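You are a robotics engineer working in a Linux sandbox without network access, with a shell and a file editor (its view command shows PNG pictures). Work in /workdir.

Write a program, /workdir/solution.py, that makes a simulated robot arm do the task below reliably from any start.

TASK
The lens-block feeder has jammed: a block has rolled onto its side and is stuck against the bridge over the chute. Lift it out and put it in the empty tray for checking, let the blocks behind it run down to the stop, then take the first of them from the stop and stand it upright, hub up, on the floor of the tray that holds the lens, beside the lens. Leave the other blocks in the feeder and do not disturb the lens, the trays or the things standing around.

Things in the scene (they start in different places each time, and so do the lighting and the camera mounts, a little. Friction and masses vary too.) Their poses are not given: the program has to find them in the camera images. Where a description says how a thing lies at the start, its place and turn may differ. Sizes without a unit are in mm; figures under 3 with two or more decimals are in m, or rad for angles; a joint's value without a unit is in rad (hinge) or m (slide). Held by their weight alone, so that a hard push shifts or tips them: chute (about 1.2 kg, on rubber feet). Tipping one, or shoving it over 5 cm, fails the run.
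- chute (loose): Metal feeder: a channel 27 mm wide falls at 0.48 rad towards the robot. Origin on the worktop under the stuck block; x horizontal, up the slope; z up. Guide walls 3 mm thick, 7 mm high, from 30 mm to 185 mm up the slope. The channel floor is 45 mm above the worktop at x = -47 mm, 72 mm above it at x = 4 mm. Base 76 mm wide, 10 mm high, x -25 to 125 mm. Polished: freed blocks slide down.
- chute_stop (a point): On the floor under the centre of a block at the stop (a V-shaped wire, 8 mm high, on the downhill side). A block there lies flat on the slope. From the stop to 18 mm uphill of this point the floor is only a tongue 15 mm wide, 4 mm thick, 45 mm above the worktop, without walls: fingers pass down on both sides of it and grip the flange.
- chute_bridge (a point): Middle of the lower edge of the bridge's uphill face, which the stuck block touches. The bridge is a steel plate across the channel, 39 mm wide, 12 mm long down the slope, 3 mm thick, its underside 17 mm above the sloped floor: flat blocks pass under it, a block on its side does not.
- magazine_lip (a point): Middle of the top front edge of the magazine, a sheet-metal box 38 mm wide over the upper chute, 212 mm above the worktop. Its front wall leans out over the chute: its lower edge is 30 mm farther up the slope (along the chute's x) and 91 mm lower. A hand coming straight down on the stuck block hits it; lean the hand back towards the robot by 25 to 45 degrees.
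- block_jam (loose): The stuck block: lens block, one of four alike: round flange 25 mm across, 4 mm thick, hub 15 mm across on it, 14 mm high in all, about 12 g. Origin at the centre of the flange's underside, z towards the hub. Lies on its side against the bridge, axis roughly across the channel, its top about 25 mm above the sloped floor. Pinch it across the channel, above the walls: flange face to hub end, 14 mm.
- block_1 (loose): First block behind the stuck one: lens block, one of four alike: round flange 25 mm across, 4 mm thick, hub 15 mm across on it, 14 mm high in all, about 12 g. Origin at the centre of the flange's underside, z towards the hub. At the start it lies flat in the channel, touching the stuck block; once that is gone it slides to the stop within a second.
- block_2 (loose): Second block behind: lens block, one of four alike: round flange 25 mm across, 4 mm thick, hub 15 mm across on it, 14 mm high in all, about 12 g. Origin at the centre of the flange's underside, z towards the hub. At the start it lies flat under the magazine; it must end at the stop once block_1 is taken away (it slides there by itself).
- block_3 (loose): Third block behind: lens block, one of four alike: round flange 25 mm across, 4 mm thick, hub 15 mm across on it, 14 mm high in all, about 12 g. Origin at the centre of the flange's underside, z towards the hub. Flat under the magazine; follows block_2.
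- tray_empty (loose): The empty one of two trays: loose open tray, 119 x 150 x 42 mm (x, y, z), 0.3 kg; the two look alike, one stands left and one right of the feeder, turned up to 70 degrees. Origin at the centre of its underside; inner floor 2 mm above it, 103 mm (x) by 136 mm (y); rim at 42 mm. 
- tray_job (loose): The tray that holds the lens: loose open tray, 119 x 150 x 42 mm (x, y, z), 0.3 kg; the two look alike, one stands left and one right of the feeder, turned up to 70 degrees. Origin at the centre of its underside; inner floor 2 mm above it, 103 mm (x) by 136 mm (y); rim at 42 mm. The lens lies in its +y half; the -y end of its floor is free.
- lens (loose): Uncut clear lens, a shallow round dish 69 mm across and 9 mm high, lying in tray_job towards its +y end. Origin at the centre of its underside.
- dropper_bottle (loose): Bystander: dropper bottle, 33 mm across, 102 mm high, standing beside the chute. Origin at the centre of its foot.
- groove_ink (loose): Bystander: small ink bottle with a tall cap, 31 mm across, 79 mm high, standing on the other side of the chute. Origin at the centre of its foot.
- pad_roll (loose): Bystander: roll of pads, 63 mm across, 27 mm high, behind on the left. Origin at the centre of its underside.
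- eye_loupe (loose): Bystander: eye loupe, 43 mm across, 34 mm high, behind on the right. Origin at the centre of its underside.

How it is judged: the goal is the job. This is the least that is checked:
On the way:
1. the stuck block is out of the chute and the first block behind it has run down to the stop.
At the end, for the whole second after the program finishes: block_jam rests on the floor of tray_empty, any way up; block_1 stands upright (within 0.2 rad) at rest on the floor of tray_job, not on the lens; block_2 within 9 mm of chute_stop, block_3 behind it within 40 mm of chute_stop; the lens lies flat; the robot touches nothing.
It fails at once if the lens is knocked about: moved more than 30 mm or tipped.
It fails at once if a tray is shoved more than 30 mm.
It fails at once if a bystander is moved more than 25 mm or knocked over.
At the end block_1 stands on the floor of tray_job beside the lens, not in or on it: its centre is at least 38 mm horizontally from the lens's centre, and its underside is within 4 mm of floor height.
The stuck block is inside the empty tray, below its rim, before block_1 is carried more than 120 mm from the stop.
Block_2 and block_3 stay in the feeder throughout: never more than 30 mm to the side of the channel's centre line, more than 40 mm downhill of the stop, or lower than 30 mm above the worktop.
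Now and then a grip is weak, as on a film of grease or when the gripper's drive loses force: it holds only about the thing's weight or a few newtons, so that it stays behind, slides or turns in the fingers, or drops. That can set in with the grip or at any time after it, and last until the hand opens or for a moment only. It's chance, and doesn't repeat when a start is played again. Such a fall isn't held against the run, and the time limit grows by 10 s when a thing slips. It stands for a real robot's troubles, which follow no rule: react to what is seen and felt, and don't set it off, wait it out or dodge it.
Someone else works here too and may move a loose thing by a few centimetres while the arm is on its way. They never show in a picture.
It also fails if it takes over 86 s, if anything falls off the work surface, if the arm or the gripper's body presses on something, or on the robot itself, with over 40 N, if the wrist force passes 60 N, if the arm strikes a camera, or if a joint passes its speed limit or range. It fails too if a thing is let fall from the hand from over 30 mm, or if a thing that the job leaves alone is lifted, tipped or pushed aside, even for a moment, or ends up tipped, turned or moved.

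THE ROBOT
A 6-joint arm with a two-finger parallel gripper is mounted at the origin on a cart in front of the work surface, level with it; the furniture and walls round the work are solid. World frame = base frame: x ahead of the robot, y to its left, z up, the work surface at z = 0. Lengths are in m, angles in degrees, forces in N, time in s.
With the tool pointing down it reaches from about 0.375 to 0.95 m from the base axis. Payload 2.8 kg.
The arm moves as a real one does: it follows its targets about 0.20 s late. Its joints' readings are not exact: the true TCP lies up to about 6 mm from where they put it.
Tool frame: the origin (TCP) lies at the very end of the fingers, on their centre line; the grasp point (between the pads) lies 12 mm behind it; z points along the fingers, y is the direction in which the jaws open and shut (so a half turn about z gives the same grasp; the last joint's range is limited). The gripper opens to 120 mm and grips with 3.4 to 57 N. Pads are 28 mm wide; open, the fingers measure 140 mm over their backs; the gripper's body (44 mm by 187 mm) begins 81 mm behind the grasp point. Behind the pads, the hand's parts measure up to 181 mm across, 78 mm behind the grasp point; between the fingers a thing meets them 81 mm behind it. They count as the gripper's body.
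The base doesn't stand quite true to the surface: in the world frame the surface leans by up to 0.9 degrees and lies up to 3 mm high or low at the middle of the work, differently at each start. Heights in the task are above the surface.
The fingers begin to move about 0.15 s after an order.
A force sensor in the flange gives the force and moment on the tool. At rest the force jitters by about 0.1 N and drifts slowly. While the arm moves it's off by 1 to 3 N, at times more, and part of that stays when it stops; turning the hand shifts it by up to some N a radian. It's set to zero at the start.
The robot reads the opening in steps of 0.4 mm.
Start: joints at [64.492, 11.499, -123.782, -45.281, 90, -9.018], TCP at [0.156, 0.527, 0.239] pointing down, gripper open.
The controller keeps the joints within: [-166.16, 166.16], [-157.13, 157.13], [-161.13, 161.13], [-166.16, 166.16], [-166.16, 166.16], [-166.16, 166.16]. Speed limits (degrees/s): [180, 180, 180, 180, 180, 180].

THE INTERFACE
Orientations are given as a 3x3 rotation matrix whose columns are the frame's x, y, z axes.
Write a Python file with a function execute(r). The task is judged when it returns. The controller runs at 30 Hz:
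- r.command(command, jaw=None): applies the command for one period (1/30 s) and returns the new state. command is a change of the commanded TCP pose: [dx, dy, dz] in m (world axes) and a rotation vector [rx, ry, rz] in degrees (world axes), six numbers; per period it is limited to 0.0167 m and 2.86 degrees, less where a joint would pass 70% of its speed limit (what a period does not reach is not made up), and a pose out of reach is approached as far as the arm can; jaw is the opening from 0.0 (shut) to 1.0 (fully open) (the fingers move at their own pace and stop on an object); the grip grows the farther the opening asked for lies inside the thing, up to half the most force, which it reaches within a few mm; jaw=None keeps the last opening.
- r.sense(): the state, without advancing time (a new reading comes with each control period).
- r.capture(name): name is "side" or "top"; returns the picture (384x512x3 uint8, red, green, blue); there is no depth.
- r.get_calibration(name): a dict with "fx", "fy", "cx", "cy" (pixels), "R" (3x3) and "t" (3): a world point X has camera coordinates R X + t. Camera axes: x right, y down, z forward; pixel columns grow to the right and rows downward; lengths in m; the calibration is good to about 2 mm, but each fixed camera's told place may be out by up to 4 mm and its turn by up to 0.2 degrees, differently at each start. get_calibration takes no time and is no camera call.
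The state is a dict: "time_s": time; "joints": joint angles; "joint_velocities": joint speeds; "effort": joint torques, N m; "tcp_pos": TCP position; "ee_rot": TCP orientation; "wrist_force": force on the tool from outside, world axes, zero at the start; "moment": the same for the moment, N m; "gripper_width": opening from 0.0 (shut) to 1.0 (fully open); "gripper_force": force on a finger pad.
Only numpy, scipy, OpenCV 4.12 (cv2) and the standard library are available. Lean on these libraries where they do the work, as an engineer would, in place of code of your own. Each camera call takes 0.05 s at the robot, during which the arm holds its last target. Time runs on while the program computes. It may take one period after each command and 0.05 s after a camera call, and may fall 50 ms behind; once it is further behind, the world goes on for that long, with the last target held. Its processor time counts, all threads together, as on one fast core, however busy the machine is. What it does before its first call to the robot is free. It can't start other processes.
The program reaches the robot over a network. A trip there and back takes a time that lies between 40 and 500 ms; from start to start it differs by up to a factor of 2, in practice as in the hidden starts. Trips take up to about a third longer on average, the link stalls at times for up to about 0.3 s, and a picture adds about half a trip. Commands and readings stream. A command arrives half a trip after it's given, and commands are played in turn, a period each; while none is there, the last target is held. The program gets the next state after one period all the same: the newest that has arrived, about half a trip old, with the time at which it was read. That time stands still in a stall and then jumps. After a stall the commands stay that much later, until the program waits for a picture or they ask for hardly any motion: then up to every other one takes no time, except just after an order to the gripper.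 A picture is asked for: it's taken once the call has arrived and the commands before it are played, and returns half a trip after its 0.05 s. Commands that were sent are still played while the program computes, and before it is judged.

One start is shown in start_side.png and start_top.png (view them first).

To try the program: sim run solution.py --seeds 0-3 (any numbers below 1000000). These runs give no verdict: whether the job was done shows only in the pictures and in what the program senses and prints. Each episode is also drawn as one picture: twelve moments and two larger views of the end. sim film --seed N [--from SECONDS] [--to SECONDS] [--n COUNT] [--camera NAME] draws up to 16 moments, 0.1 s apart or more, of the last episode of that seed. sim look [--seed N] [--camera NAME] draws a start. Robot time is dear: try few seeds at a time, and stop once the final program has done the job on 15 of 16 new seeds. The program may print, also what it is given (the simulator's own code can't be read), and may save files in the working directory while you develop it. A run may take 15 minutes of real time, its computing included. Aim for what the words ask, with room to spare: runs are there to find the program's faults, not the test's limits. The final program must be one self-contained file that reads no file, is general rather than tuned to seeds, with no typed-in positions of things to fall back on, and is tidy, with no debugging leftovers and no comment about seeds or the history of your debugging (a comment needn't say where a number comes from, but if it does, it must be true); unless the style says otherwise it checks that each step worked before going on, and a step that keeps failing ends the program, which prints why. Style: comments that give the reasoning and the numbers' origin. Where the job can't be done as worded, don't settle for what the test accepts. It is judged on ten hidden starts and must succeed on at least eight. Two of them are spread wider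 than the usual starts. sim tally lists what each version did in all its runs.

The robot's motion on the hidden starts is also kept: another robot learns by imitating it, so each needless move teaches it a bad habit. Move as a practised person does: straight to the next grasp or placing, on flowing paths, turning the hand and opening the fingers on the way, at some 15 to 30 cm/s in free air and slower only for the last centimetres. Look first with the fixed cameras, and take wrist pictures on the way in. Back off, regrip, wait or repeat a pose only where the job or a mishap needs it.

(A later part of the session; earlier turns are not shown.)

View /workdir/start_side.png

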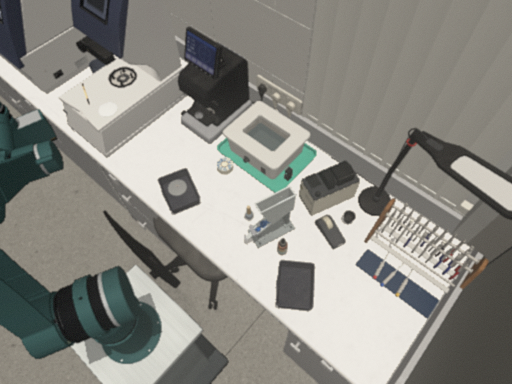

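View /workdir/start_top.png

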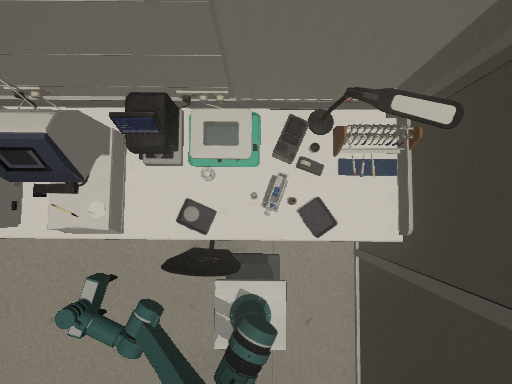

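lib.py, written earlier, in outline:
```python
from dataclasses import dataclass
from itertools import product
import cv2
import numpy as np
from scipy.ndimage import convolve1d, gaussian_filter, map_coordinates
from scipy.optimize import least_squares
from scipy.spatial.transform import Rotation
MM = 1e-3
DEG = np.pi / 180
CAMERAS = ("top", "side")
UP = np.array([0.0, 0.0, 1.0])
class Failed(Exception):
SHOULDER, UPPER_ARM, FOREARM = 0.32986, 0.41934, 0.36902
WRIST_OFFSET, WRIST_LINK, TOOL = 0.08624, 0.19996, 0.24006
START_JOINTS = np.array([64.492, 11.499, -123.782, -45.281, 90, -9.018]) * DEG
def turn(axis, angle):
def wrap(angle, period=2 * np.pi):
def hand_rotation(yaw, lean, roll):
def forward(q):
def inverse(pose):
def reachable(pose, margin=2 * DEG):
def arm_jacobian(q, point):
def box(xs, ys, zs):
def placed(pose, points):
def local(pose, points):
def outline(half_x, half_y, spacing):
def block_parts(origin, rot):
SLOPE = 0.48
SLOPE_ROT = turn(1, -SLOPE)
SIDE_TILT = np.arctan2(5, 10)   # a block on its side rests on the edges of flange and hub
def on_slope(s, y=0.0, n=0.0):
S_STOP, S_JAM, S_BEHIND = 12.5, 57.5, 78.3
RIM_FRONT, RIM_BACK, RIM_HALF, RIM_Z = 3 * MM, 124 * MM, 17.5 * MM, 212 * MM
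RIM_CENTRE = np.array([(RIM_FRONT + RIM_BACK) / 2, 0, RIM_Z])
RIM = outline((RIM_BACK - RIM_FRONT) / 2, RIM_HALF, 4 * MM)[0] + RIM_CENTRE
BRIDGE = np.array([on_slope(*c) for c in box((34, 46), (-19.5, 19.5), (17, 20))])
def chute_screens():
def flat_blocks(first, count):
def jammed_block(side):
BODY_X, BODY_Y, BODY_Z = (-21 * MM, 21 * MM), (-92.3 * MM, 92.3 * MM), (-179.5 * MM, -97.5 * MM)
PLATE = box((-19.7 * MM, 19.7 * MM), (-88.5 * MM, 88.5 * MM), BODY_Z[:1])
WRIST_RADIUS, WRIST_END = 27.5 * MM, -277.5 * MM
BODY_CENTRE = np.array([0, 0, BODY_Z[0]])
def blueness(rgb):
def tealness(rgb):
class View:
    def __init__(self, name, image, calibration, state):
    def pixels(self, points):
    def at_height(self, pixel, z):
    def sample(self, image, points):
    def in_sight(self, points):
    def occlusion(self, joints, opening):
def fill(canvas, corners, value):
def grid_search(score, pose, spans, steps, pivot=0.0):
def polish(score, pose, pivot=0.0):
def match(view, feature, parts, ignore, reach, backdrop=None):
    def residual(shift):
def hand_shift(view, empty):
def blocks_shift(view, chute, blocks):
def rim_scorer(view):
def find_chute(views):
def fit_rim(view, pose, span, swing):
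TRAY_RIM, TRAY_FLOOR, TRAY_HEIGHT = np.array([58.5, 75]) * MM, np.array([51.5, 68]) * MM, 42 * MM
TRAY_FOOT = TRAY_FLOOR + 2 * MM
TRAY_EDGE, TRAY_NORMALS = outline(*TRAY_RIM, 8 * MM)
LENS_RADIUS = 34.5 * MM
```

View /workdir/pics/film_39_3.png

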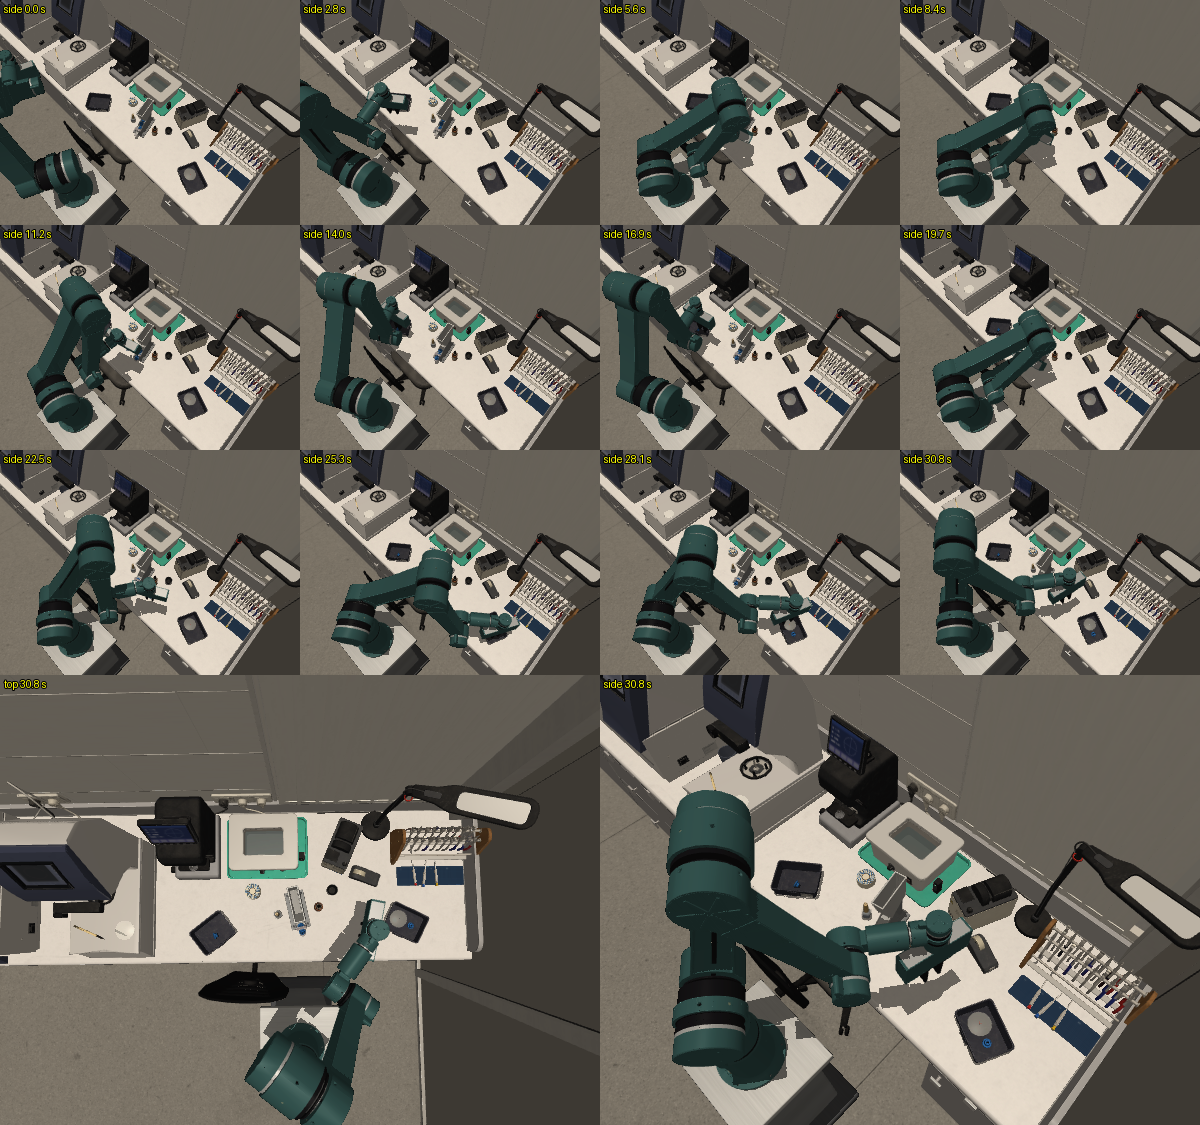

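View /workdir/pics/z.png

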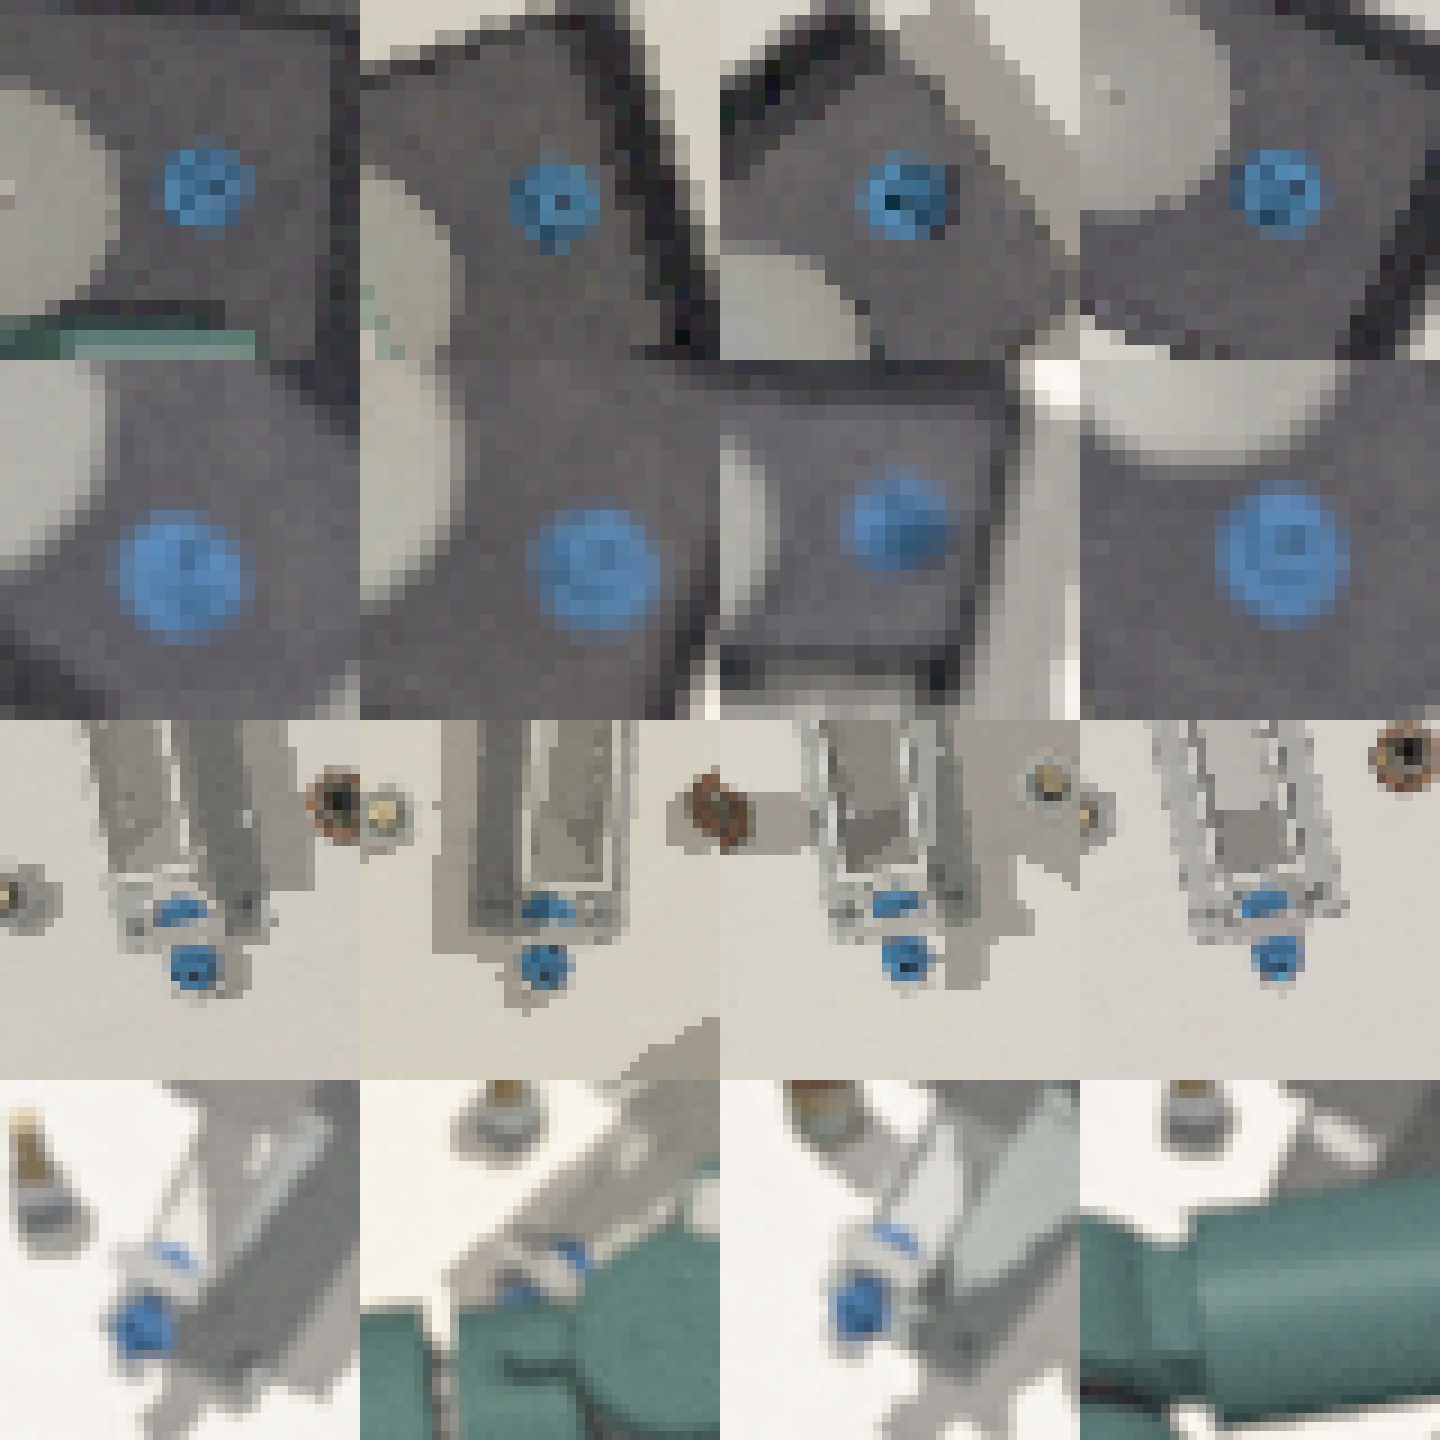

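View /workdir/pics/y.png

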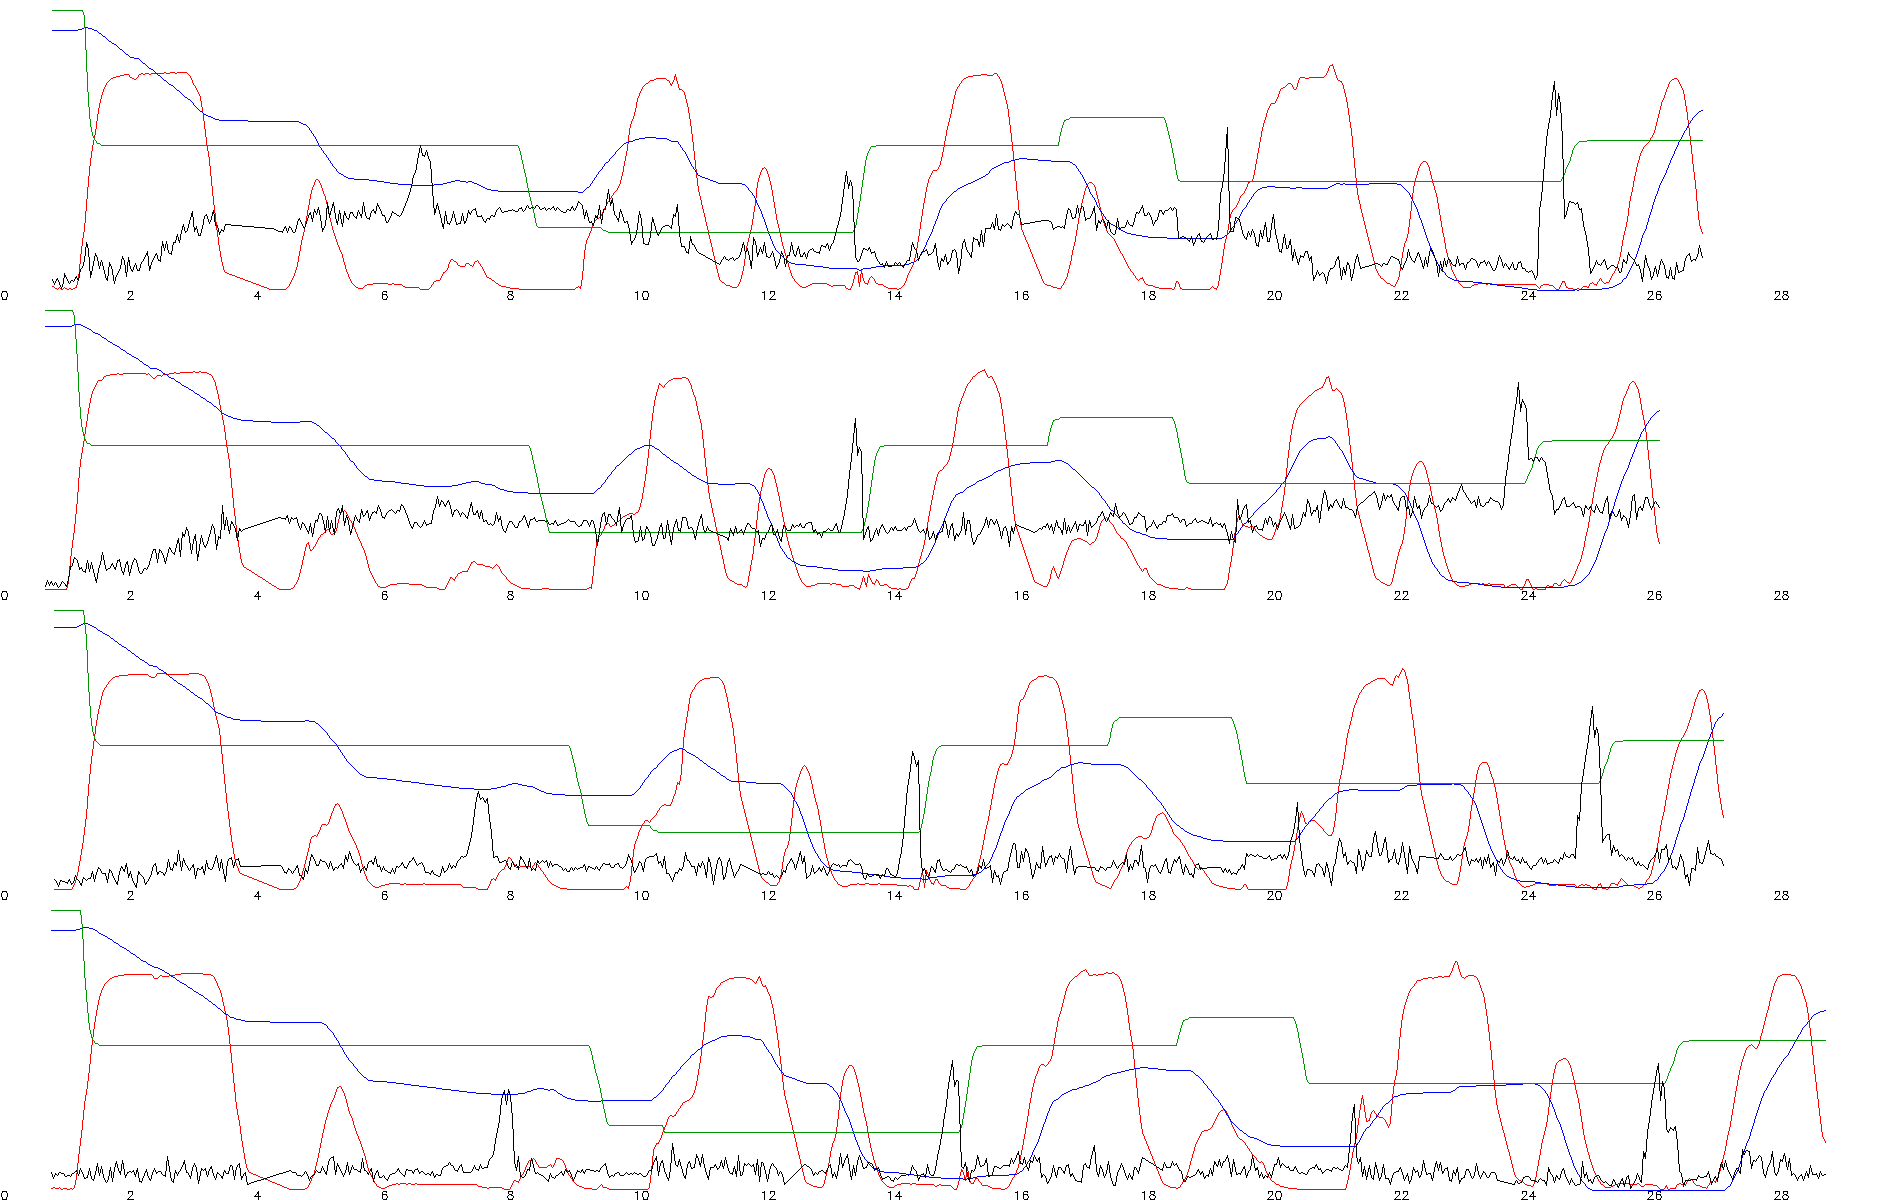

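```bash
cd /workdir; python3 - <<'E'
from lib import *
import pickle
np.set_printoptions(precision=1,suppress=True,linewidth=220)
d=pickle.load(open('data/x3_1.pkl','rb'))
W=[View(n,im,d['cal'][n],st) for n,im,st in d['pics']]
sc=Scene(dict(top=W[0],side=W[1]));R={'top':[],'side':[]}
for v,(n,im,st) in zip(W,d['pics']):
    p=v.pixels(np.r_[sc.bottles[0],.05]).astype(int)-25;R[n].append(cv2.resize(im[p[1]:p[1]+50,p[0]:p[0]+50,::-1],(300,300),interpolation=0))
cv2.imwrite('pics/z.png',cv2.vconcat([cv2.hconcat(R['top']),cv2.hconcat(R['side']*2)]))
for s,t0 in ((0,19.),(3,21.),(2,20.1)):
    d=pickle.load(open(f'data/x3_{s}.pkl','rb'));L=[l for l in d['log'] if t0<l['time_s']<t0+.6]
    R=L[0]['ee_rot'];N=turn(2,np.arctan2(R[0,1],-R[1,1]))@SLOPE_ROT;print(s)
    for l in L: print('  ',round(l['time_s'],2),(l['tcp_pos']-L[0]['tcp_pos'])@N*1e3,round(l['gripper_width']*120,1),round(l['gripper_force'],1),(l['wrist_force']-L[0]['wrist_force'])@N)
E
```

View /workdir/pics/z.png

```text
0
   19.01 [0. 0. 0.] 23.2 28.5 [0. 0. 0.]
   19.04 [-0. -0. -0.] 23.2 28.5 [ 0.2 -0.1  0.1]
   19.07 [-0. -0. -0.] 23.2 28.5 [ 0.4 -0.3  0.1]
   19.11 [-0. -0. -0.] 23.2 28.5 [0.6 0.1 0.2]
   19.14 [-0.1 -0.2  0. ] 23.2 28.5 [ 0.  -0.2  0.3]
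   19.18 [-0.1 -0.3  0. ] 23.2 28.5 [0.3 0.4 0.2]
   19.21 [-0.  -0.3 -0. ] 23.2 28.5 [0.2 0.2 0.1]
   19.24 [-0.  -0.3  0. ] 23.2 28.5 [ 1.2  0.4 -0.5]
   19.27 [-0.5 -0.3  0.2] 23.2 28.5 [ 3.2 -0.1 -3.1]
   19.31 [-1.2 -0.5  0.9] 23.2 28.5 [ 3.6 -1.6 -2.7]
   19.34 [-1.8 -0.8  2.3] 23.2 28.5 [ 3.7 -2.6 -4.7]
   19.38 [-2.3 -0.8  4.5] 23.2 28.5 [ 5.6 -3.8 -7. ]
   19.41 [-2.7 -0.7  6.9] 23.2 28.5 [ 1.1 -2.7 -1.1]
   19.43 [-3.2 -0.5  9.2] 23.2 28.5 [-0.4 -2.2 -0.5]
   19.48 [-3.6 -0.  13.2] 23.2 28.5 [-0.5 -2.4 -0.8]
   19.51 [-3.9  0.3 16.7] 23.2 28.5 [ 0.6 -2.7 -0.2]
   19.54 [-4.5  0.3 20.1] 23.2 28.5 [ 0.4 -2.7 -0.5]
   19.57 [-4.9  0.4 23.7] 23.2 28.5 [ 0.8 -2.2 -0.6]
3
   21.02 [0. 0. 0.] 22.8 28.5 [0. 0. 0.]
   21.05 [ 0. -0.  0.] 22.8 28.5 [ 0.4 -0.6  0.1]
   21.08 [ 0. -0.  0.] 22.8 28.5 [ 0.2 -0.2  0.3]
   21.12 [ 0. -0.  0.] 22.8 28.5 [ 0.4 -0.4  0.3]
   21.15 [-0.  0. -0.] 22.8 28.5 [ 0.3 -0.4  0.1]
   21.18 [ 0. -0. -0.] 22.8 28.5 [ 0.1 -0.2 -0. ]
   21.22 [-0. -0.  0.] 22.8 28.5 [ 0.4 -0.4  0.2]
   21.25 [-0. -0. -0.] 22.8 28.5 [ 0.3 -0.6  0.2]
   21.28 [-0.  0.  0.] 22.8 28.5 [ 1.  -0.7 -0.2]
   21.32 [-0.5  0.2  0.3] 22.8 28.5 [ 2.8 -1.7 -2. ]
   21.35 [-1.5  0.8  0.9] 22.8 28.5 [ 3.6 -3.2 -2.5]
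   21.38 [-2.4  2.   1.8] 22.8 28.5 [ 4.2 -1.5 -4.9]
   21.42 [-3.3  2.7  3.5] 22.8 28.5 [ 2.8  1.4 -1.7]
   21.45 [-3.5  2.8  6. ] 22.8 28.5 [ 2.5  1.7 -0.6]
   21.48 [-3.9  2.6  9.1] 22.8 28.5 [-0.3  0.4 -2.5]
   21.52 [-3.1  2.1 13. ] 22.8 28.5 [ 1.4  0.4 -1.1]
   21.55 [-2.4  1.5 16.8] 22.8 28.5 [0.1 0.2 0.8]
   21.58 [-2.8  1.2 19.7] 22.8 28.5 [ 0.7  0.2 -0.2]
2
   20.12 [0. 0. 0.] 22.8 28.5 [0. 0. 0.]
   20.15 [ 0. -0. -0.] 22.8 28.5 [-0.3 -0.  -0.3]
   20.18 [-0. -0.  0.] 22.8 28.5 [-0.5  0.2  0.1]
   20.22 [-0. -0. -0.] 22.8 28.5 [-0.4 -0.   0.2]
   20.25 [-0. -0. -0.] 22.8 28.5 [-0.  0.  0.]
   20.28 [-0. -0. -0.] 22.8 28.5 [-0.6 -0.  -0.4]
   20.32 [ 0. -0.  0.] 22.8 28.5 [-0.2  0.2  0. ]
   20.35 [-0.1  0.1  0. ] 22.8 28.5 [ 1.  -0.7 -1.4]
   20.38 [-0.7  0.2  0.4] 22.8 28.5 [ 2.3 -1.2 -2.3]
   20.42 [-1.7  0.5  1.2] 22.8 28.5 [ 2.5 -2.2 -1. ]
   20.45 [-2.5  1.6  2.3] 22.8 28.5 [ 3.1  0.  -5.1]
   20.48 [-2.9  2.2  4.6] 22.8 28.5 [ 4.6  0.  -5.8]
   20.52 [-3.   2.4  7.3] 22.8 28.5 [-1.8 -0.5 -1.4]
   20.55 [-2.7  2.7 10.5] 22.8 28.5 [-0.6 -0.  -1.2]
   20.58 [-2.3  3.1 13.8] 22.8 28.5 [-0.2  1.6 -1.4]
   20.62 [-2.5  2.9 16.7] 22.8 28.5 [ 0.2  1.9 -0.8]
   20.65 [-3.1  2.7 19.3] 22.8 28.5 [-0.2  2.3 -1. ]
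   20.68 [-3.5  2.3 22. ] 22.8 28.5 [-0.1  1.6 -1.6]
```

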